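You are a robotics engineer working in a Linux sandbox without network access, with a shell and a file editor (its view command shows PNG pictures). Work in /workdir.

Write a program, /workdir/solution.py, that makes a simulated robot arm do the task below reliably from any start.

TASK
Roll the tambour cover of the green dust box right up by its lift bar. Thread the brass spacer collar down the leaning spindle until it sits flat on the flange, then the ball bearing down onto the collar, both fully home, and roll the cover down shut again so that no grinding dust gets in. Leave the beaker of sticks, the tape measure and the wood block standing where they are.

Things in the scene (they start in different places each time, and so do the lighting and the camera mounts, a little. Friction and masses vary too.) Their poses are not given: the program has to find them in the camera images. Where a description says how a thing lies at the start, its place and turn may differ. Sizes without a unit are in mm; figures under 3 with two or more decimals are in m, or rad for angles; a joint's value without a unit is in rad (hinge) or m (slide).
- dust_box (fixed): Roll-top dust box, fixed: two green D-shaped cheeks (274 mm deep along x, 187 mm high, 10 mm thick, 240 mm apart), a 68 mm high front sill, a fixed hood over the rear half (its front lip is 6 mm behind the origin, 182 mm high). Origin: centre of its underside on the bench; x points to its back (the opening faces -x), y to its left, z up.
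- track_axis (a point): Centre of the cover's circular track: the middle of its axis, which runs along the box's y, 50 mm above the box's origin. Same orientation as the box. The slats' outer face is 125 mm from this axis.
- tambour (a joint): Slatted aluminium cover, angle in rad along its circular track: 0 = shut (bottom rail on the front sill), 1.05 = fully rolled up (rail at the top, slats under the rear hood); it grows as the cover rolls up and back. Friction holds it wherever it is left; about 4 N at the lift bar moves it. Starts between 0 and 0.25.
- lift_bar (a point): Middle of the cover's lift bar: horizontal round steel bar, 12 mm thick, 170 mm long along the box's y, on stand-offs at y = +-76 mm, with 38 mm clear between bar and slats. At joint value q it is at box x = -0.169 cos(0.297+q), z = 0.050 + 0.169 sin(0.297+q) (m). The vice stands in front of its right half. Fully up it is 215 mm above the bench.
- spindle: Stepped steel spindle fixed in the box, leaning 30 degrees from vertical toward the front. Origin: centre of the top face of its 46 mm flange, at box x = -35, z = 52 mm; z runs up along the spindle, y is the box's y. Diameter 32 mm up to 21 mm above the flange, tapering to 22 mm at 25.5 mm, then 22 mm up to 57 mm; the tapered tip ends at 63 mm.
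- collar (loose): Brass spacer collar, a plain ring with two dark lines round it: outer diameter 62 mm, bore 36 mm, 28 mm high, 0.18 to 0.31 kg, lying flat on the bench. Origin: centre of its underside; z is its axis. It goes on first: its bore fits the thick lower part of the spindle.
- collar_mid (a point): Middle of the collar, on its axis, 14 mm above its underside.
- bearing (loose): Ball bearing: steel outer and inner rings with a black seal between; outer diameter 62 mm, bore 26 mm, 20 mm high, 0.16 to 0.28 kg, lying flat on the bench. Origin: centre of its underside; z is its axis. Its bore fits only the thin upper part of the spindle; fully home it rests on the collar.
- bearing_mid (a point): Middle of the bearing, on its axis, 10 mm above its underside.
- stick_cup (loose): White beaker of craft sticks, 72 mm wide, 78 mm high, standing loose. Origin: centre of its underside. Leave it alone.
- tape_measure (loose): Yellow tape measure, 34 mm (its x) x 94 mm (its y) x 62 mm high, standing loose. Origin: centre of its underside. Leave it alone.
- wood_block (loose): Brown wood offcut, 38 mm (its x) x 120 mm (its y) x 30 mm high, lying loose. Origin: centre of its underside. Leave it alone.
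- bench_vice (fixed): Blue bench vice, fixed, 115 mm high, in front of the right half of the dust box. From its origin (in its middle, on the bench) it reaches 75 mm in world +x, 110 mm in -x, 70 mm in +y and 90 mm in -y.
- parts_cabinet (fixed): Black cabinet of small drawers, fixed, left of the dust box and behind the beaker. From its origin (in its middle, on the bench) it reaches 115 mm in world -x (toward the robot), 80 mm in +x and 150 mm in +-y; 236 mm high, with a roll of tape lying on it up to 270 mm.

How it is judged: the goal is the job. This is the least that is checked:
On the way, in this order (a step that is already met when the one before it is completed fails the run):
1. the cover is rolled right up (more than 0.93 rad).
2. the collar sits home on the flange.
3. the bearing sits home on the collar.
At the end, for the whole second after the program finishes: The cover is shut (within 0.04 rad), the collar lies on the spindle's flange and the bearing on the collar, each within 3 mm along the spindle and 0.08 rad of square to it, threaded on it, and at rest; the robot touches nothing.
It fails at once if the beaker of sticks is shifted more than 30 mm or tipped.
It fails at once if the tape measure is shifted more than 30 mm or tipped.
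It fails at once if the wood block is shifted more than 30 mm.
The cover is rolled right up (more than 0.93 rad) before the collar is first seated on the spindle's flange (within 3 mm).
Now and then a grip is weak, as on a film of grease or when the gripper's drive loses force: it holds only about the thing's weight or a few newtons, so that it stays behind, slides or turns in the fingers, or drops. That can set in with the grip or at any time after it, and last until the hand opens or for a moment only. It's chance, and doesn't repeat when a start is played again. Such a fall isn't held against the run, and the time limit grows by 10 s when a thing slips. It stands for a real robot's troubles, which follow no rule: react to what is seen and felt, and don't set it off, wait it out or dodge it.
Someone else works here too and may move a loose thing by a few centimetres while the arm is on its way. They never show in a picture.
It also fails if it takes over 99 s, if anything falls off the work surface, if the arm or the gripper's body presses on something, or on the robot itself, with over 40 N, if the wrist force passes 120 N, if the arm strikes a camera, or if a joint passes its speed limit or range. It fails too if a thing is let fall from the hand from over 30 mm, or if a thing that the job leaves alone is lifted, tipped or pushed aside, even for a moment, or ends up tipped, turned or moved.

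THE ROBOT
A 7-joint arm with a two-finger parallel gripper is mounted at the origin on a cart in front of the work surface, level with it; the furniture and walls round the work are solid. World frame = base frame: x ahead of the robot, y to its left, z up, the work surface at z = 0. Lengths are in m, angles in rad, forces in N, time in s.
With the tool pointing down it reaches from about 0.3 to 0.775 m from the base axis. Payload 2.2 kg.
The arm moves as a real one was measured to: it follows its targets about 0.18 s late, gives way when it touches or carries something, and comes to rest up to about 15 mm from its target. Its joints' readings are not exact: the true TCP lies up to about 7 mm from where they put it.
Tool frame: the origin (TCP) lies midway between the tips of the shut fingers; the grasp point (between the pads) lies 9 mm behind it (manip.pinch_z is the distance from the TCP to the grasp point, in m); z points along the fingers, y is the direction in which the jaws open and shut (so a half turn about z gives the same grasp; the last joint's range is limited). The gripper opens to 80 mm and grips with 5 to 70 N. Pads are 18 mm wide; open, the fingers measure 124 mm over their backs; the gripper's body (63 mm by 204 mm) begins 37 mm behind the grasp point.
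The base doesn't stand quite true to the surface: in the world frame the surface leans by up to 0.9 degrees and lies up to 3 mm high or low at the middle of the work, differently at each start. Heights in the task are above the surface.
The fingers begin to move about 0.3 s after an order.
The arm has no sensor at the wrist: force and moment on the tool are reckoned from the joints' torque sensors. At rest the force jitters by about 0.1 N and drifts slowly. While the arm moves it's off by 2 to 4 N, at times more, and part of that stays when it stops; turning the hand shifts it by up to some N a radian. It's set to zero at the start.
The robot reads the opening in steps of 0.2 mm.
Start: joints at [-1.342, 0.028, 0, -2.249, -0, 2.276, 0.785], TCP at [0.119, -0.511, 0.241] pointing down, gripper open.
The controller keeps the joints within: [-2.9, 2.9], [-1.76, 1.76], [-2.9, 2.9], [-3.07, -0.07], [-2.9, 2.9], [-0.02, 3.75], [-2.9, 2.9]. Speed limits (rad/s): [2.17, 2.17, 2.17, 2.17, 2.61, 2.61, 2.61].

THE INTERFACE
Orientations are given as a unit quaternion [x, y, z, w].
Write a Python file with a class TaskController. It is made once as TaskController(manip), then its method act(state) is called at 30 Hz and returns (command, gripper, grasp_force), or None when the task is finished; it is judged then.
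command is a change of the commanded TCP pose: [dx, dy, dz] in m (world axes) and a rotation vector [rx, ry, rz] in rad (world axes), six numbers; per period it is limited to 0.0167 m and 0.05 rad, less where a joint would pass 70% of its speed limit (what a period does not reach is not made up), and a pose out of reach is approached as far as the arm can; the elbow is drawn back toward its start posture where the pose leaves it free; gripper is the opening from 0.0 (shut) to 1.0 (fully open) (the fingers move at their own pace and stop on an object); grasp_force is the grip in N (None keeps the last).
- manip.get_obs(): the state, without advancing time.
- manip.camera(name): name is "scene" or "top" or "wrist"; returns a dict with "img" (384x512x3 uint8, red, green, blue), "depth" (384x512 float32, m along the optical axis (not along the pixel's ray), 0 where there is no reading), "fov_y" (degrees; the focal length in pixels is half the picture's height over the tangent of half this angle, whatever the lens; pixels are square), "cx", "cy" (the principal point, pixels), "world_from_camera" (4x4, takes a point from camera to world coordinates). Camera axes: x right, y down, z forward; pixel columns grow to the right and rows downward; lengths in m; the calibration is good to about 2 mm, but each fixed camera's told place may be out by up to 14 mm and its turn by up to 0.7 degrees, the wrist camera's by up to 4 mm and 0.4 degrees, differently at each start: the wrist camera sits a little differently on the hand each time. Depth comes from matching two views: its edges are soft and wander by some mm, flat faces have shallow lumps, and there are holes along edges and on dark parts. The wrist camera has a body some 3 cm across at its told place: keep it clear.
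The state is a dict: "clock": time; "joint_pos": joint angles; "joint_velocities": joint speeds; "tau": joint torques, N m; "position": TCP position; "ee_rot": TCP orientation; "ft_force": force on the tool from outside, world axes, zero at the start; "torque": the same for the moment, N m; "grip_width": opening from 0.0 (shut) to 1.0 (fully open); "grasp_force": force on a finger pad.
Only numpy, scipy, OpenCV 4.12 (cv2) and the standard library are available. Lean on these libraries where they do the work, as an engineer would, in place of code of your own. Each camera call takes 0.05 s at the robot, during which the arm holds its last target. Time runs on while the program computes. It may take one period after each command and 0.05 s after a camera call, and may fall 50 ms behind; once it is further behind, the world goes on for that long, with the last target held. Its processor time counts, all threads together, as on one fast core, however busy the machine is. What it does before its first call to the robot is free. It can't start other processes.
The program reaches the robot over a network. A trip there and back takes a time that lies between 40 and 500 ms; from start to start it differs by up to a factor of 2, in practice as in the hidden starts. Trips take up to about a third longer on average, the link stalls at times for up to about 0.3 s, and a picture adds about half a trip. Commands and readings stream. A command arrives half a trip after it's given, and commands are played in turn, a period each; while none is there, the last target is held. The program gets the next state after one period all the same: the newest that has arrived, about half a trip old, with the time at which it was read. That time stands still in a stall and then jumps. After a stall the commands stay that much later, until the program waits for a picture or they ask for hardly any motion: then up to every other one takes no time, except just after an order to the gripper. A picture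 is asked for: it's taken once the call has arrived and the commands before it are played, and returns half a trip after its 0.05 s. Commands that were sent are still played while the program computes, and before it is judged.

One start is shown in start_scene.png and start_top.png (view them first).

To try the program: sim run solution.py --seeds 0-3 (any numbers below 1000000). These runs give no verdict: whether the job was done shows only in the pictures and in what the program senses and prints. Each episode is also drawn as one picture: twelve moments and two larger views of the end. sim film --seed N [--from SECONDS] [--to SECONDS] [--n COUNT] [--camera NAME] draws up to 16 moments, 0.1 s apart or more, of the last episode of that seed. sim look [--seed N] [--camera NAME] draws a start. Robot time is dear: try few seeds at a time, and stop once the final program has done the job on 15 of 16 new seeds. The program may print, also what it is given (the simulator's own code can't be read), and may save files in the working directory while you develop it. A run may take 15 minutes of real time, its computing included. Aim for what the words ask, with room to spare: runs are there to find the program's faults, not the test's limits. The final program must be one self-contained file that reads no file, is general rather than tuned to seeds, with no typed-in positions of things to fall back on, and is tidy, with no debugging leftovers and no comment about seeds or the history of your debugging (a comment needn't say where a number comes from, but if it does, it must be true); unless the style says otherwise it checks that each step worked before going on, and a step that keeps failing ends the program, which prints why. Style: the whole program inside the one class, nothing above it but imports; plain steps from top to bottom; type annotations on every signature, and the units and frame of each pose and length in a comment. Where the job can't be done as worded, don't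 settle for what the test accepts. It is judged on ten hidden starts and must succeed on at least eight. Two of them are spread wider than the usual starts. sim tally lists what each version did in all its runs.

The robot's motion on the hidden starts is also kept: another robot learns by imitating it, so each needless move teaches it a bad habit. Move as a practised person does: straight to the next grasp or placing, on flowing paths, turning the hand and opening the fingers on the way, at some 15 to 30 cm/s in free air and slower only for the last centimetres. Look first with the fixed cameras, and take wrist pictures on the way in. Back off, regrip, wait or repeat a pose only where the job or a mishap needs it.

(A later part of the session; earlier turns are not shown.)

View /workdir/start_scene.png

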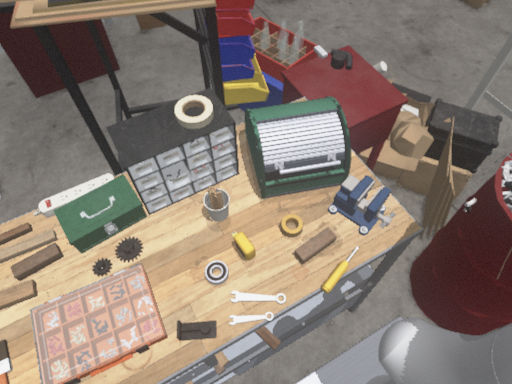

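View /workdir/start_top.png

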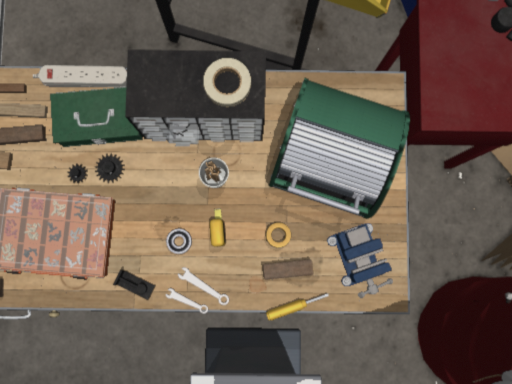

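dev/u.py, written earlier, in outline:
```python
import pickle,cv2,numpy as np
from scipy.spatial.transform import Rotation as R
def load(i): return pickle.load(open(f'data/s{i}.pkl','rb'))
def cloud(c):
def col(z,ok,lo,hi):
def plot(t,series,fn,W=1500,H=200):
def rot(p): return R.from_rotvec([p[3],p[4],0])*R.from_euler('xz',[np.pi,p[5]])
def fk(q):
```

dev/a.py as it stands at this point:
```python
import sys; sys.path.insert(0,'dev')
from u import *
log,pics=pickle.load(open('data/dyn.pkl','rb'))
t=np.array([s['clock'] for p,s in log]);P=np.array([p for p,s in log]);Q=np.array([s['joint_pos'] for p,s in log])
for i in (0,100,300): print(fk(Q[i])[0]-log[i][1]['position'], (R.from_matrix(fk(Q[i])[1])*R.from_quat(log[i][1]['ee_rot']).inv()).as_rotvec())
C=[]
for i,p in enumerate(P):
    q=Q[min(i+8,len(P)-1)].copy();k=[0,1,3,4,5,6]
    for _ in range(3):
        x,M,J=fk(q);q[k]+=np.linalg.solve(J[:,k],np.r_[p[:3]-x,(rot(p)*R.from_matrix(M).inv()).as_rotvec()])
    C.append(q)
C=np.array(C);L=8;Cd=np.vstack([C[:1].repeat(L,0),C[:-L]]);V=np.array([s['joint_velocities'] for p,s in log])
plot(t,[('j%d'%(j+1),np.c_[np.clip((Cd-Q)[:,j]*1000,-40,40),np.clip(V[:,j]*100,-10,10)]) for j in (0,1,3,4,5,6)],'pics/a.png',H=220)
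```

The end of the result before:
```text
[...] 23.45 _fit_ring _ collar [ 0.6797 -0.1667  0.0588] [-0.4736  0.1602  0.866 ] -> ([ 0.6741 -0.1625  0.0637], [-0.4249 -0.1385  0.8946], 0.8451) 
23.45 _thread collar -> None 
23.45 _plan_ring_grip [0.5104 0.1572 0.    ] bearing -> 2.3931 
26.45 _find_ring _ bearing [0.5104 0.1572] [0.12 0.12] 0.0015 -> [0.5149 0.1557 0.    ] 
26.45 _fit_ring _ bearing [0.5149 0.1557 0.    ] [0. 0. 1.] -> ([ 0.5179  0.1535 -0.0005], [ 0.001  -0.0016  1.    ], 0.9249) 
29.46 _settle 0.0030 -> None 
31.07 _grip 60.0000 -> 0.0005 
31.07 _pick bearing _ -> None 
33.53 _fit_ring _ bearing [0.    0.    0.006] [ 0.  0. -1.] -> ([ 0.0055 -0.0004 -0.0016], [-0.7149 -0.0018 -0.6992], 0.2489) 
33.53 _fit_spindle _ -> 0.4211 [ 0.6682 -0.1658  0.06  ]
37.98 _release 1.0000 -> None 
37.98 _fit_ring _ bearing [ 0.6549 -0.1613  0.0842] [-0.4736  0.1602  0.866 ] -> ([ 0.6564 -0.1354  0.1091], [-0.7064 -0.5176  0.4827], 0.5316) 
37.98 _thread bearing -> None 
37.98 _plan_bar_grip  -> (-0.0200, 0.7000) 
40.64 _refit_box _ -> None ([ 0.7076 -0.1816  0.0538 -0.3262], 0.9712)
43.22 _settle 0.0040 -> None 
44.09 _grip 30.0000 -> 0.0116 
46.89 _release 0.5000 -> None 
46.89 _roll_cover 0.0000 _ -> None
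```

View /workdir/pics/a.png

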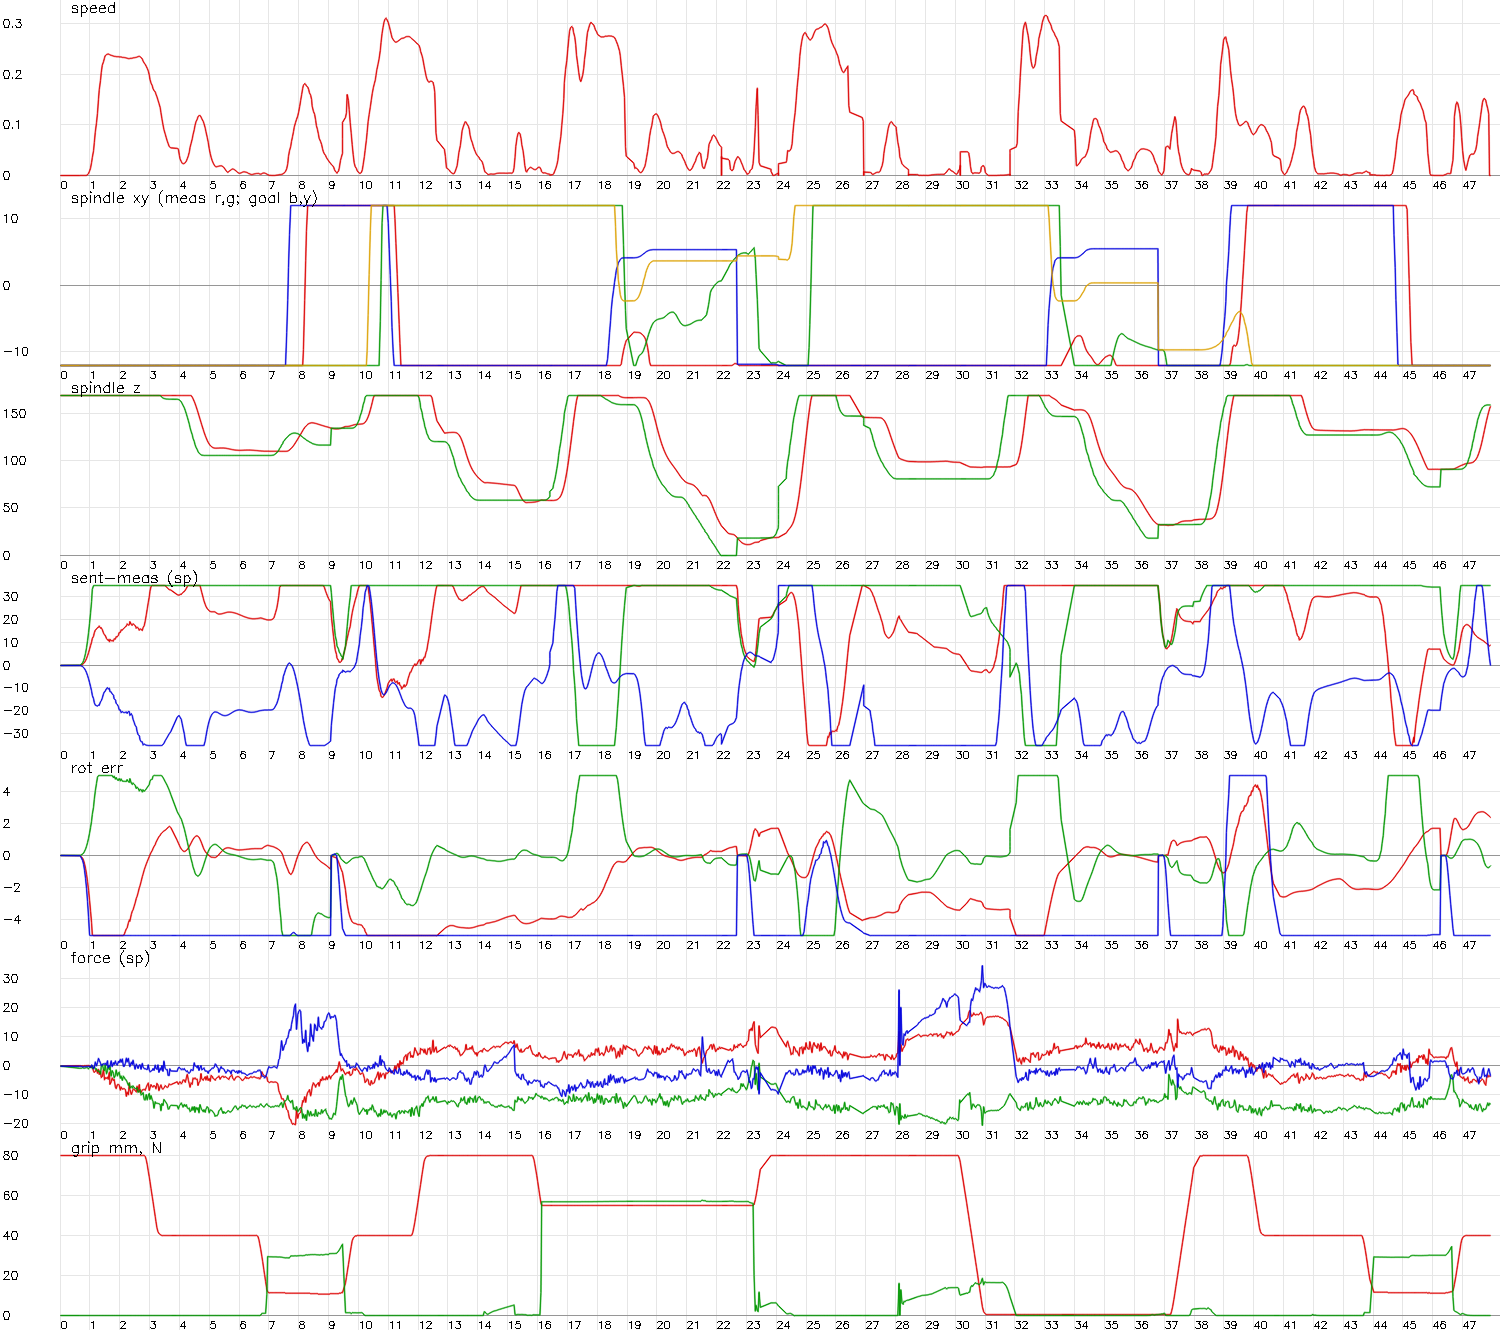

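```bash
cd /workdir; cat > dev/j.py <<'E'
import sys; sys.path.insert(0,'dev')
from u import *
log,pics,ev=run(sys.argv[1])
g=lambda k:np.array([l[0][k] for l in log]);t=g('clock');S=np.array([l[2] for l in log])
plot(t,[('q',g('joint_pos')),('qd',g('joint_velocities')),('dsent',np.diff(S,axis=0,prepend=S[:1])),('s-m',(S[:,:3]-g('position')))],'pics/a.png',H=300)
E
python3 dev/j.py 0
```

View /workdir/pics/a.png

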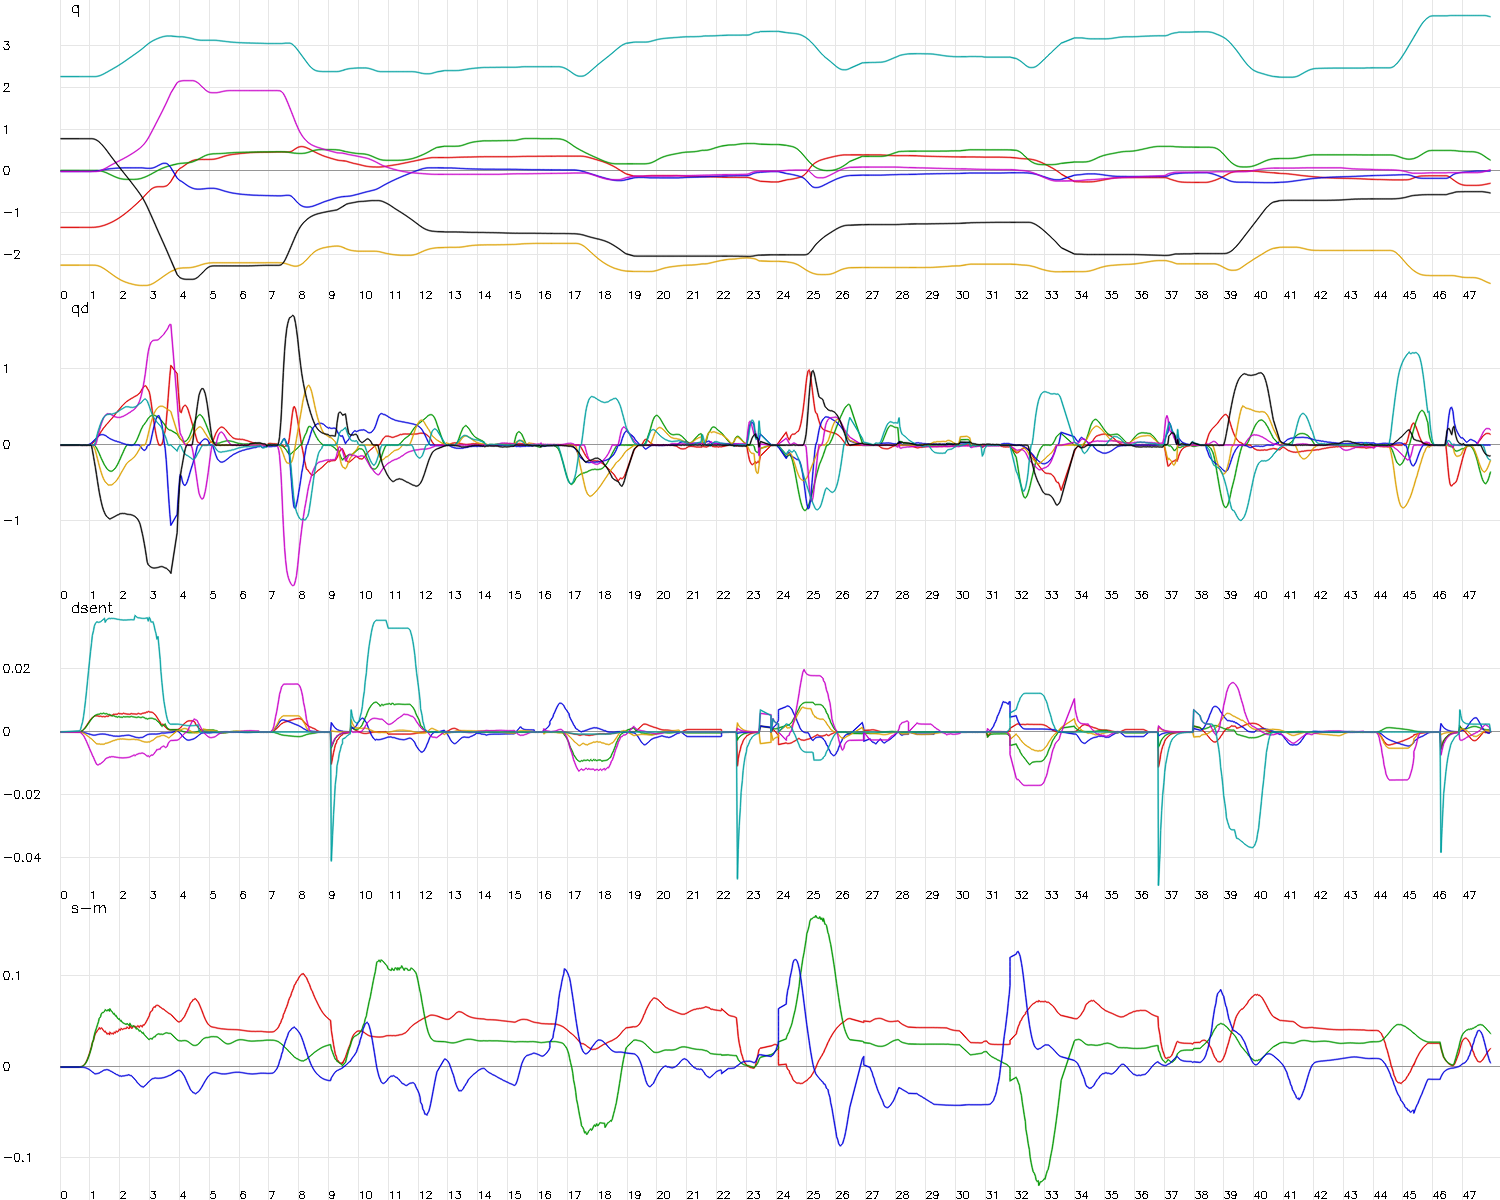

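```bash
cd /workdir; cat >> dev/u.py <<'E'
Q0=np.array([-1.342,.028,0,-2.249,0,2.276,.785]);VL=np.array([2.17]*4+[2.61]*3)*.7/30
def ikstep(q,p,k,w,lam=1e-4):
    q1=q.copy()
    for it in range(3):
        x,M,J=fk(q1);e=np.r_[p[:3]-x,R.from_matrix(rot(p).as_matrix()@M.T).as_rotvec()]
        Ji=J.T@np.linalg.inv(J@J.T+lam*np.eye(6));q1=q1+Ji@e
        if it==0: q1+=(np.eye(7)-Ji@J)@(k*w*(Q0-q))
    return q1
E
cat > dev/a.py <<'E'
import sys; sys.path.insert(0,'dev')
from u import *
log,_=pickle.load(open('data/dyn.pkl','rb'));l2=run(0)[0][:75]
sets=[(np.array([p for p,s in log])[:520],np.array([s['joint_pos'] for p,s in log])[:520]),(np.array([l[2] for l in l2]),np.array([l[0]['joint_pos'] for l in l2]))]
for nm,w in(('all',np.ones(7)),('q3',np.eye(7)[2]),('no1,7',np.array([0,1,1,1,1,1,0])),('234',np.array([0,1,1,1,0,0,0]))):
  for k in(.01,.03,.1,.3):
    o=[]
    for P,Q in sets:
        q=Q[0];C=[]
        for p in P: q=ikstep(q,p,k,w);C.append(q)
        o.append(np.sqrt(((np.array(C)[:-8]-Q[8:])**2).mean(0))[[0,2,4]])
    print(nm,k,*o)
print(sets[0][1][::20]);print(sets[1][1][::5])
E
python3 dev/a.py
```

```text
all 0.01 [0.1587 0.1602 0.0732] [0.0087 0.0159 0.0537]
all 0.03 [0.2052 0.2097 0.0994] [0.0204 0.0124 0.0468]
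all 0.1 [0.2352 0.2429 0.1202] [0.0501 0.0436 0.0376]
all 0.3 [0.2408 0.2496 0.1259] [0.0741 0.0713 0.0354]
q3 0.01 [0.0766 0.0787 0.0545] [0.0105 0.0199 0.0553]
q3 0.03 [0.0226 0.0236 0.0321] [0.0115 0.0042 0.0499]
q3 0.1 [0.0873 0.0915 0.0605] [0.0428 0.0334 0.0396]
q3 0.3 [0.1093 0.1159 0.0807] [0.0653 0.0571 0.0326]
no1,7 0.01 [0.0559 0.0551 0.0425] [0.0057 0.0083 0.0522]
no1,7 0.03 [0.038  0.0386 0.0393] [0.0386 0.0293 0.0423]
no1,7 0.1 [0.0939 0.0992 0.0718] [0.1069 0.101  0.0287]
no1,7 0.3 [0.114  0.1193 0.0818] [0.1556 0.1529 0.0333]
234 0.01 [0.0777 0.0801 0.0555] [0.0115 0.0209 0.0555]
234 0.03 [0.0226 0.0242 0.0324] [0.0099 0.0062 0.0506]
234 0.1 [0.0874 0.0914 0.0592] [0.0364 0.0266 0.0414]
234 0.3 [0.1097 0.1167 0.0814] [0.0549 0.0463 0.0355]
[[-1.3421  0.0264  0.0001 -2.248   0.      2.2761  0.7854]
 [-1.3263  0.0188  0.0178 -2.2635  0.0015  2.281   0.7233]
 [-1.1734 -0.1406  0.0744 -2.4844  0.1503  2.4225  0.2172]
 [-0.8208 -0.2634  0.0984 -2.6914  0.3157  2.6829 -0.3936]
 [-0.4937 -0.2338  0.1292 -2.7522  0.3181  2.9757 -0.8017]
 [-0.4659 -0.1715  0.1933 -2.7506  0.129   3.0983 -0.8371]
 [-0.4659 -0.1715  0.1834 -2.7505  0.1027  3.0984 -0.8371]
 [-0.4469 -0.1708  0.1568 -2.7505  0.0774  3.0984 -0.8307]
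 [-0.392  -0.1722  0.1915 -2.7365 -0.092   2.9846 -0.8863]
 [-0.1066 -0.1798  0.198  -2.643  -0.1062  2.6319 -1.4285]
 [ 0.0623 -0.0874  0.198  -2.5158 -0.0169  2.4492 -1.8871]
 [ 0.1005 -0.0766  0.1629 -2.5043 -0.0143  2.4402 -1.9205]
 [ 0.133  -0.0766  0.1287 -2.5043 -0.0143  2.44   -1.9205]
 [ 0.0751 -0.0943  0.0189 -2.5355 -0.1012  2.5607 -1.9492]
 [-0.0939 -0.1215 -0.1021 -2.6093 -0.2148  2.8524 -2.0353]
 [-0.1485 -0.0907 -0.1898 -2.6165 -0.1265  3.0378 -2.2145]
 [-0.1688 -0.0893 -0.1696 -2.6165 -0.1064  3.0413 -2.2352]
 [-0.201  -0.0892 -0.1345 -2.6165 -0.0913  3.0413 -2.2464]
 [-0.2238 -0.0755 -0.1037 -2.6056 -0.0856  3.0451 -2.247 ]
 [-0.2422 -0.0511 -0.0806 -2.579  -0.0853  3.0451 -2.247 ]
 [-0.2569 -0.0505 -0.0654 -2.5783 -0.0835  3.0451 -2.247 ]
 [-0.2679 -0.0505 -0.0571 -2.5783 -0.0744  3.0451 -2.2504]
 [-0.2751 -0.0505 -0.0544 -2.5875 -0.0568  3.0466 -2.2714]
 [-0.2822 -0.0519 -0.0471 -2.5901 -0.052   3.0477 -2.2762]
 [-0.293  -0.0542 -0.0302 -2.593  -0.0512  3.0481 -2.2768]
 [-0.3159 -0.0639  0.0115 -2.604  -0.0654  3.0488 -2.2595]]
[[-1.3421  0.0264  0.0001 -2.248   0.      2.2761  0.7854]
 [-1.3421  0.0264  0.0001 -2.248  -0.      2.2761  0.7854]
 [-1.3421  0.0264  0.0002 -2.248   0.      2.2762  0.7854]
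 [-1.3398  0.0264  0.0046 -2.2485 -0.      2.2762  0.7799]
 [-1.3265  0.0211  0.0189 -2.2669  0.0068  2.2899  0.7213]
 [-1.297  -0.0062  0.0406 -2.3245  0.0507  2.3382  0.6002]
 [-1.2552 -0.0517  0.059  -2.4019  0.1131  2.3999  0.4547]
 [-1.196  -0.1109  0.0727 -2.4931  0.1834  2.4713  0.2861]
 [-1.126  -0.1587  0.0812 -2.5719  0.2452  2.5425  0.1307]
 [-1.0428 -0.1852  0.0864 -2.634   0.3067  2.6203 -0.0202]
 [-0.9486 -0.1897  0.0878 -2.6776  0.3733  2.7037 -0.1712]
 [-0.8521 -0.1897  0.0878 -2.7087  0.4427  2.7828 -0.3165]
 [-0.744  -0.1826  0.0878 -2.7307  0.5246  2.8678 -0.4748]
 [-0.6259 -0.1516  0.084  -2.7357  0.6296  2.9601 -0.6545]
 [-0.4919 -0.099   0.0758 -2.729   0.8014  3.0637 -0.9006]]
```

```bash
cd /workdir; cat > dev/a.py <<'E'
import sys; sys.path.insert(0,'dev')
import u
from u import *
from scipy.signal import convolve
def rot2(p): return R.from_euler('z',np.arctan2(p[1],p[0]))*R.from_rotvec([p[3],-p[4],0])*R.from_euler('xz',[np.pi,p[5]])
u.rot=rot2
def move(g,poses,speed,blend=.7):
    K=np.array([g,*poses]);L=np.diff(K,axis=0);T=np.r_[0,np.cumsum(np.maximum(np.linalg.norm(L[:,:3],axis=1)/speed,np.linalg.norm(L[:,3:],axis=1)/1.1))]
    w=np.hanning(round(blend*30)+2)[1:-1,None];t=np.arange(2-len(w),T[-1]*30+len(w))/30
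    return list(convolve(np.column_stack([np.interp(t,T,c) for c in K.T]),w/w.sum(),'valid','direct'))
for bx in(.66,.71,.75):
  for d in(-.25,-.12,.12,.25):
   o=[]
   for cap in(1,.04):
    b=np.array([bx,-.17,.05]);yaw=np.arctan2(b[1],b[0])+d;B=R.from_euler('z',yaw)
    def bar(a,t,back=0):
        p=b+B.apply([-.169*np.cos(a+.297)-back*np.sin(t),0,.169*np.sin(a+.297)+back*np.cos(t)]);return np.r_[p,0,t,yaw-np.arctan2(p[1],p[0])+np.pi/2]
    def sp(h):
        p=b+B.apply([-.035-h/2,0,.002+h*.866]);e=yaw-np.arctan2(p[1],p[0]);return np.r_[p,np.clip(.5236*np.sin(e),-cap,cap),.5236*np.cos(e),e+np.pi]
    P=[np.array([.119,-.511,.241,0,0,0])];marks=[]
    def go(ps,s,w=0): P.extend(move(P[-1],ps,s));P.extend([P[-1]]*w)
    go([bar(.1,.45,.06)],.27);go([bar(.1,.45,-.01)],.12,30);go([bar(a,.47-.3*a,-.01) for a in np.linspace(.2,1.05,8)],.15,25);marks.append(len(P))
    out=[bar(1.05,.15,.04)]
    for xy in((.5,.25),(.43,-.05)):
        r=lambda z:np.r_[xy,z,0,0,2.6]
        go(out+[r(.15),r(.09)],.27);go([r(.015)],.1,35);go([r(.15),sp(.168)],.27);go([sp(.08)],.1);go([sp(.018)],.04,35);marks.append(len(P));out=[sp(.17)]
    go(out+[bar(1.05,.15,.06)],.27);go([bar(1.05,.15,-.01)],.12,30);go([bar(a,.47-.3*a,-.01) for a in np.linspace(.9,0,8)],.15,25);go([bar(0,.47,.06)],.2);marks.append(len(P))
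    q=Q0;C=[]
    for p in P: q=ikstep(q,p,.03,np.eye(7)[2]);C.append(q)
    C=np.array(C);V=np.abs(np.diff(C,axis=0))/VL
    o.append(' '.join('%.2f/%.2f'%(np.abs(C[a:z,4]).max(),V[a:z].max()) for a,z in zip([0]+marks,marks))+' q6 %.2f q7 %.2f q4 %.2f'%(C[:,5].max(),C[:,6].min(),C[:,3].min()))
   print(bx,'%5.2f'%d,' || '.join(o))
E
python3 dev/a.py
```

```bash
cd /workdir; cat > dev/pics.py <<'E'
import sys; sys.path.insert(0,'dev')
from u import *
log,pics,ev=run(sys.argv[1])
lo,hi=(float(sys.argv[2]),float(sys.argv[3])) if len(sys.argv)>2 else (0.1,200)
ims=[]
for n,t,c in pics:
    if lo<=t<=hi:
        im=c['img'][...,::-1].copy();cv2.putText(im,'%s %.1f'%(n,t),(5,20),0,.6,(0,255,255),2);ims.append(im)
        if len(sys.argv)>4: ims.append(col(c['depth'],c['depth']>0,.07,.33))
while len(ims)%3: ims.append(ims[0]*0)
cv2.imwrite('pics/b.png',np.vstack([np.hstack(ims[i:i+3]) for i in range(0,len(ims),3)]))
E
python3 dev/pics.py 0 12 41 d
```

View /workdir/pics/b.png

```text
0.66 -0.25 0.23/0.46 1.26/0.51 1.36/1.23 1.36/0.77 q6 3.38 q7 -1.81 q4 -2.80 || 0.23/0.46 0.22/0.43 0.32/0.56 0.30/0.56 q6 3.38 q7 -1.90 q4 -2.80
0.66 -0.12 0.20/0.47 0.59/0.39 0.75/0.75 0.74/0.68 q6 3.39 q7 -1.92 q4 -2.79 || 0.20/0.47 0.27/0.39 0.38/0.57 0.32/0.57 q6 3.39 q7 -2.01 q4 -2.79
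0.66  0.12 0.18/0.53 0.92/0.65 0.94/1.20 0.90/1.05 q6 3.39 q7 -3.39 q4 -2.76 || 0.18/0.53 0.54/0.52 0.50/0.92 0.44/0.82 q6 3.39 q7 -2.99 q4 -2.76
0.66  0.25 0.19/0.60 1.37/0.75 1.37/1.23 1.37/1.10 q6 3.38 q7 -3.90 q4 -2.73 || 0.19/0.60 0.48/0.51 0.46/0.84 0.40/0.77 q6 3.38 q7 -3.08 q4 -2.73
0.71 -0.25 0.32/0.50 0.74/0.41 0.89/0.69 0.91/0.53 q6 3.30 q7 -1.81 q4 -2.71 || 0.32/0.50 0.22/0.41 0.21/0.53 0.22/0.55 q6 3.30 q7 -1.96 q4 -2.71
0.71 -0.12 0.30/0.51 0.31/0.39 0.44/0.54 0.46/0.54 q6 3.31 q7 -1.96 q4 -2.71 || 0.30/0.51 0.21/0.39 0.22/0.54 0.23/0.55 q6 3.31 q7 -2.10 q4 -2.71
0.71  0.12 0.30/0.51 0.51/0.47 0.53/0.89 0.50/0.80 q6 3.31 q7 -2.99 q4 -2.67 || 0.30/0.51 0.31/0.39 0.32/0.73 0.27/0.69 q6 3.31 q7 -2.78 q4 -2.67
0.71  0.25 0.31/0.55 0.92/0.61 0.93/1.05 0.93/0.94 q6 3.30 q7 -3.49 q4 -2.65 || 0.31/0.55 0.29/0.41 0.30/0.72 0.25/0.67 q6 3.30 q7 -2.91 q4 -2.65
0.75 -0.25 0.34/0.56 0.54/0.43 0.66/0.52 0.68/0.56 q6 3.23 q7 -1.81 q4 -2.66 || 0.34/0.56 0.23/0.43 0.18/0.52 0.18/0.56 q6 3.23 q7 -1.99 q4 -2.66
0.75 -0.12 0.34/0.56 0.24/0.43 0.34/0.52 0.36/0.57 q6 3.24 q7 -2.02 q4 -2.65 || 0.34/0.56 0.22/0.43 0.19/0.52 0.20/0.57 q6 3.24 q7 -2.13 q4 -2.65
0.75  0.12 0.34/0.56 0.37/0.43 0.39/0.71 0.36/0.71 q6 3.24 q7 -2.85 q4 -2.62 || 0.34/0.56 0.22/0.43 0.23/0.61 0.20/0.64 q6 3.24 q7 -2.71 q4 -2.62
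0.75  0.25 0.35/0.56 0.67/0.50 0.69/0.93 0.68/0.84 q6 3.23 q7 -3.27 q4 -2.62 || 0.35/0.56 0.21/0.43 0.22/0.67 0.18/0.63 q6 3.23 q7 -2.83 q4 -2.62
```

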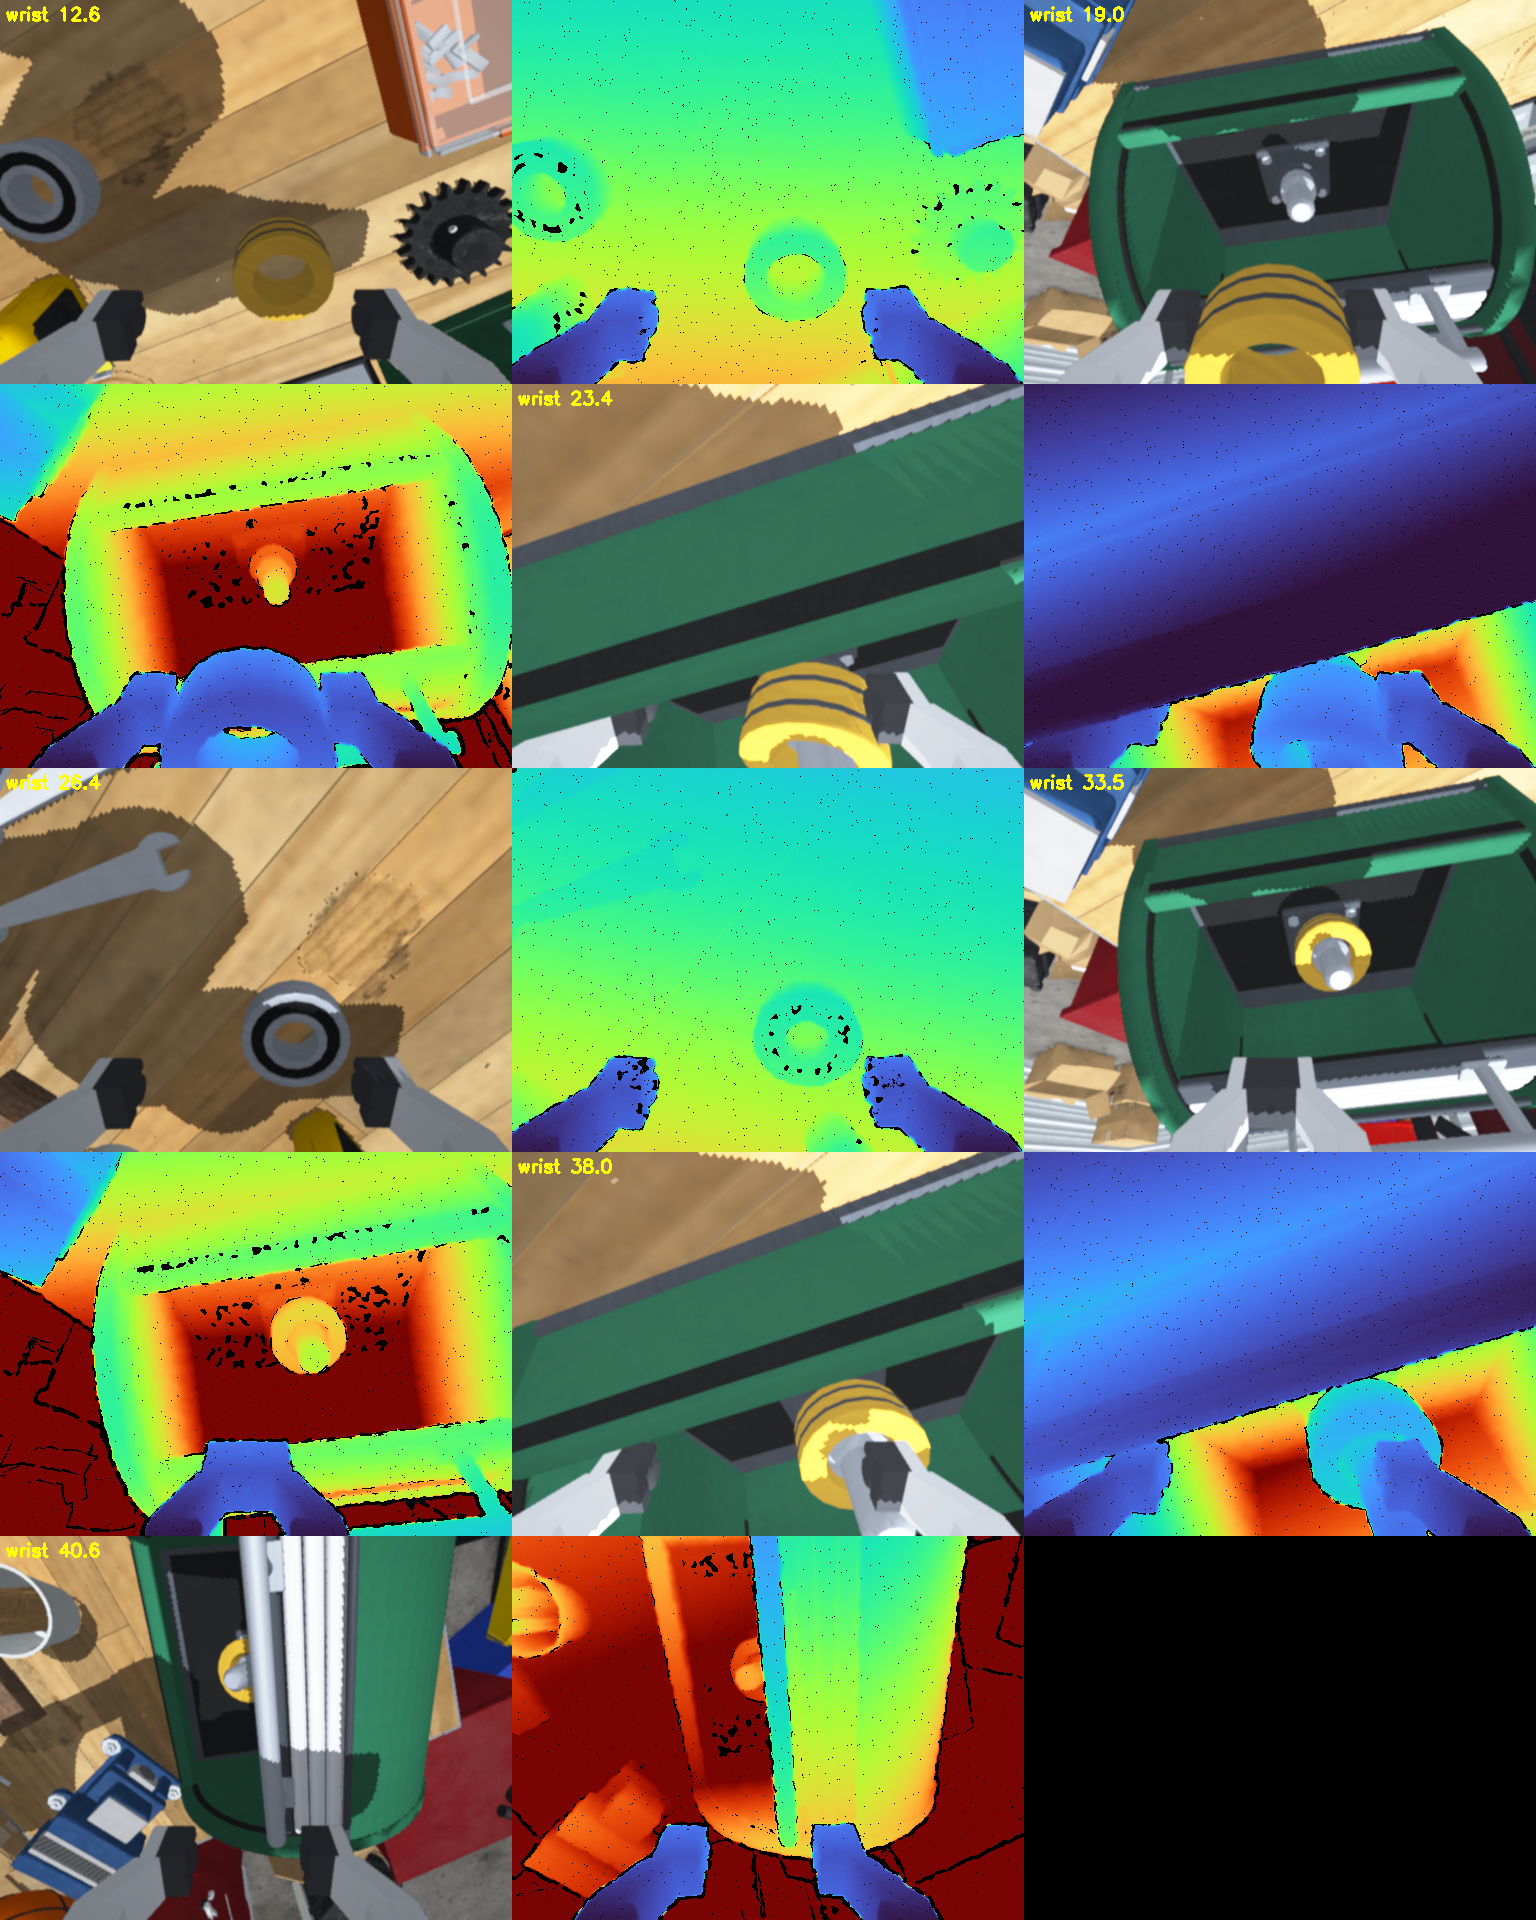

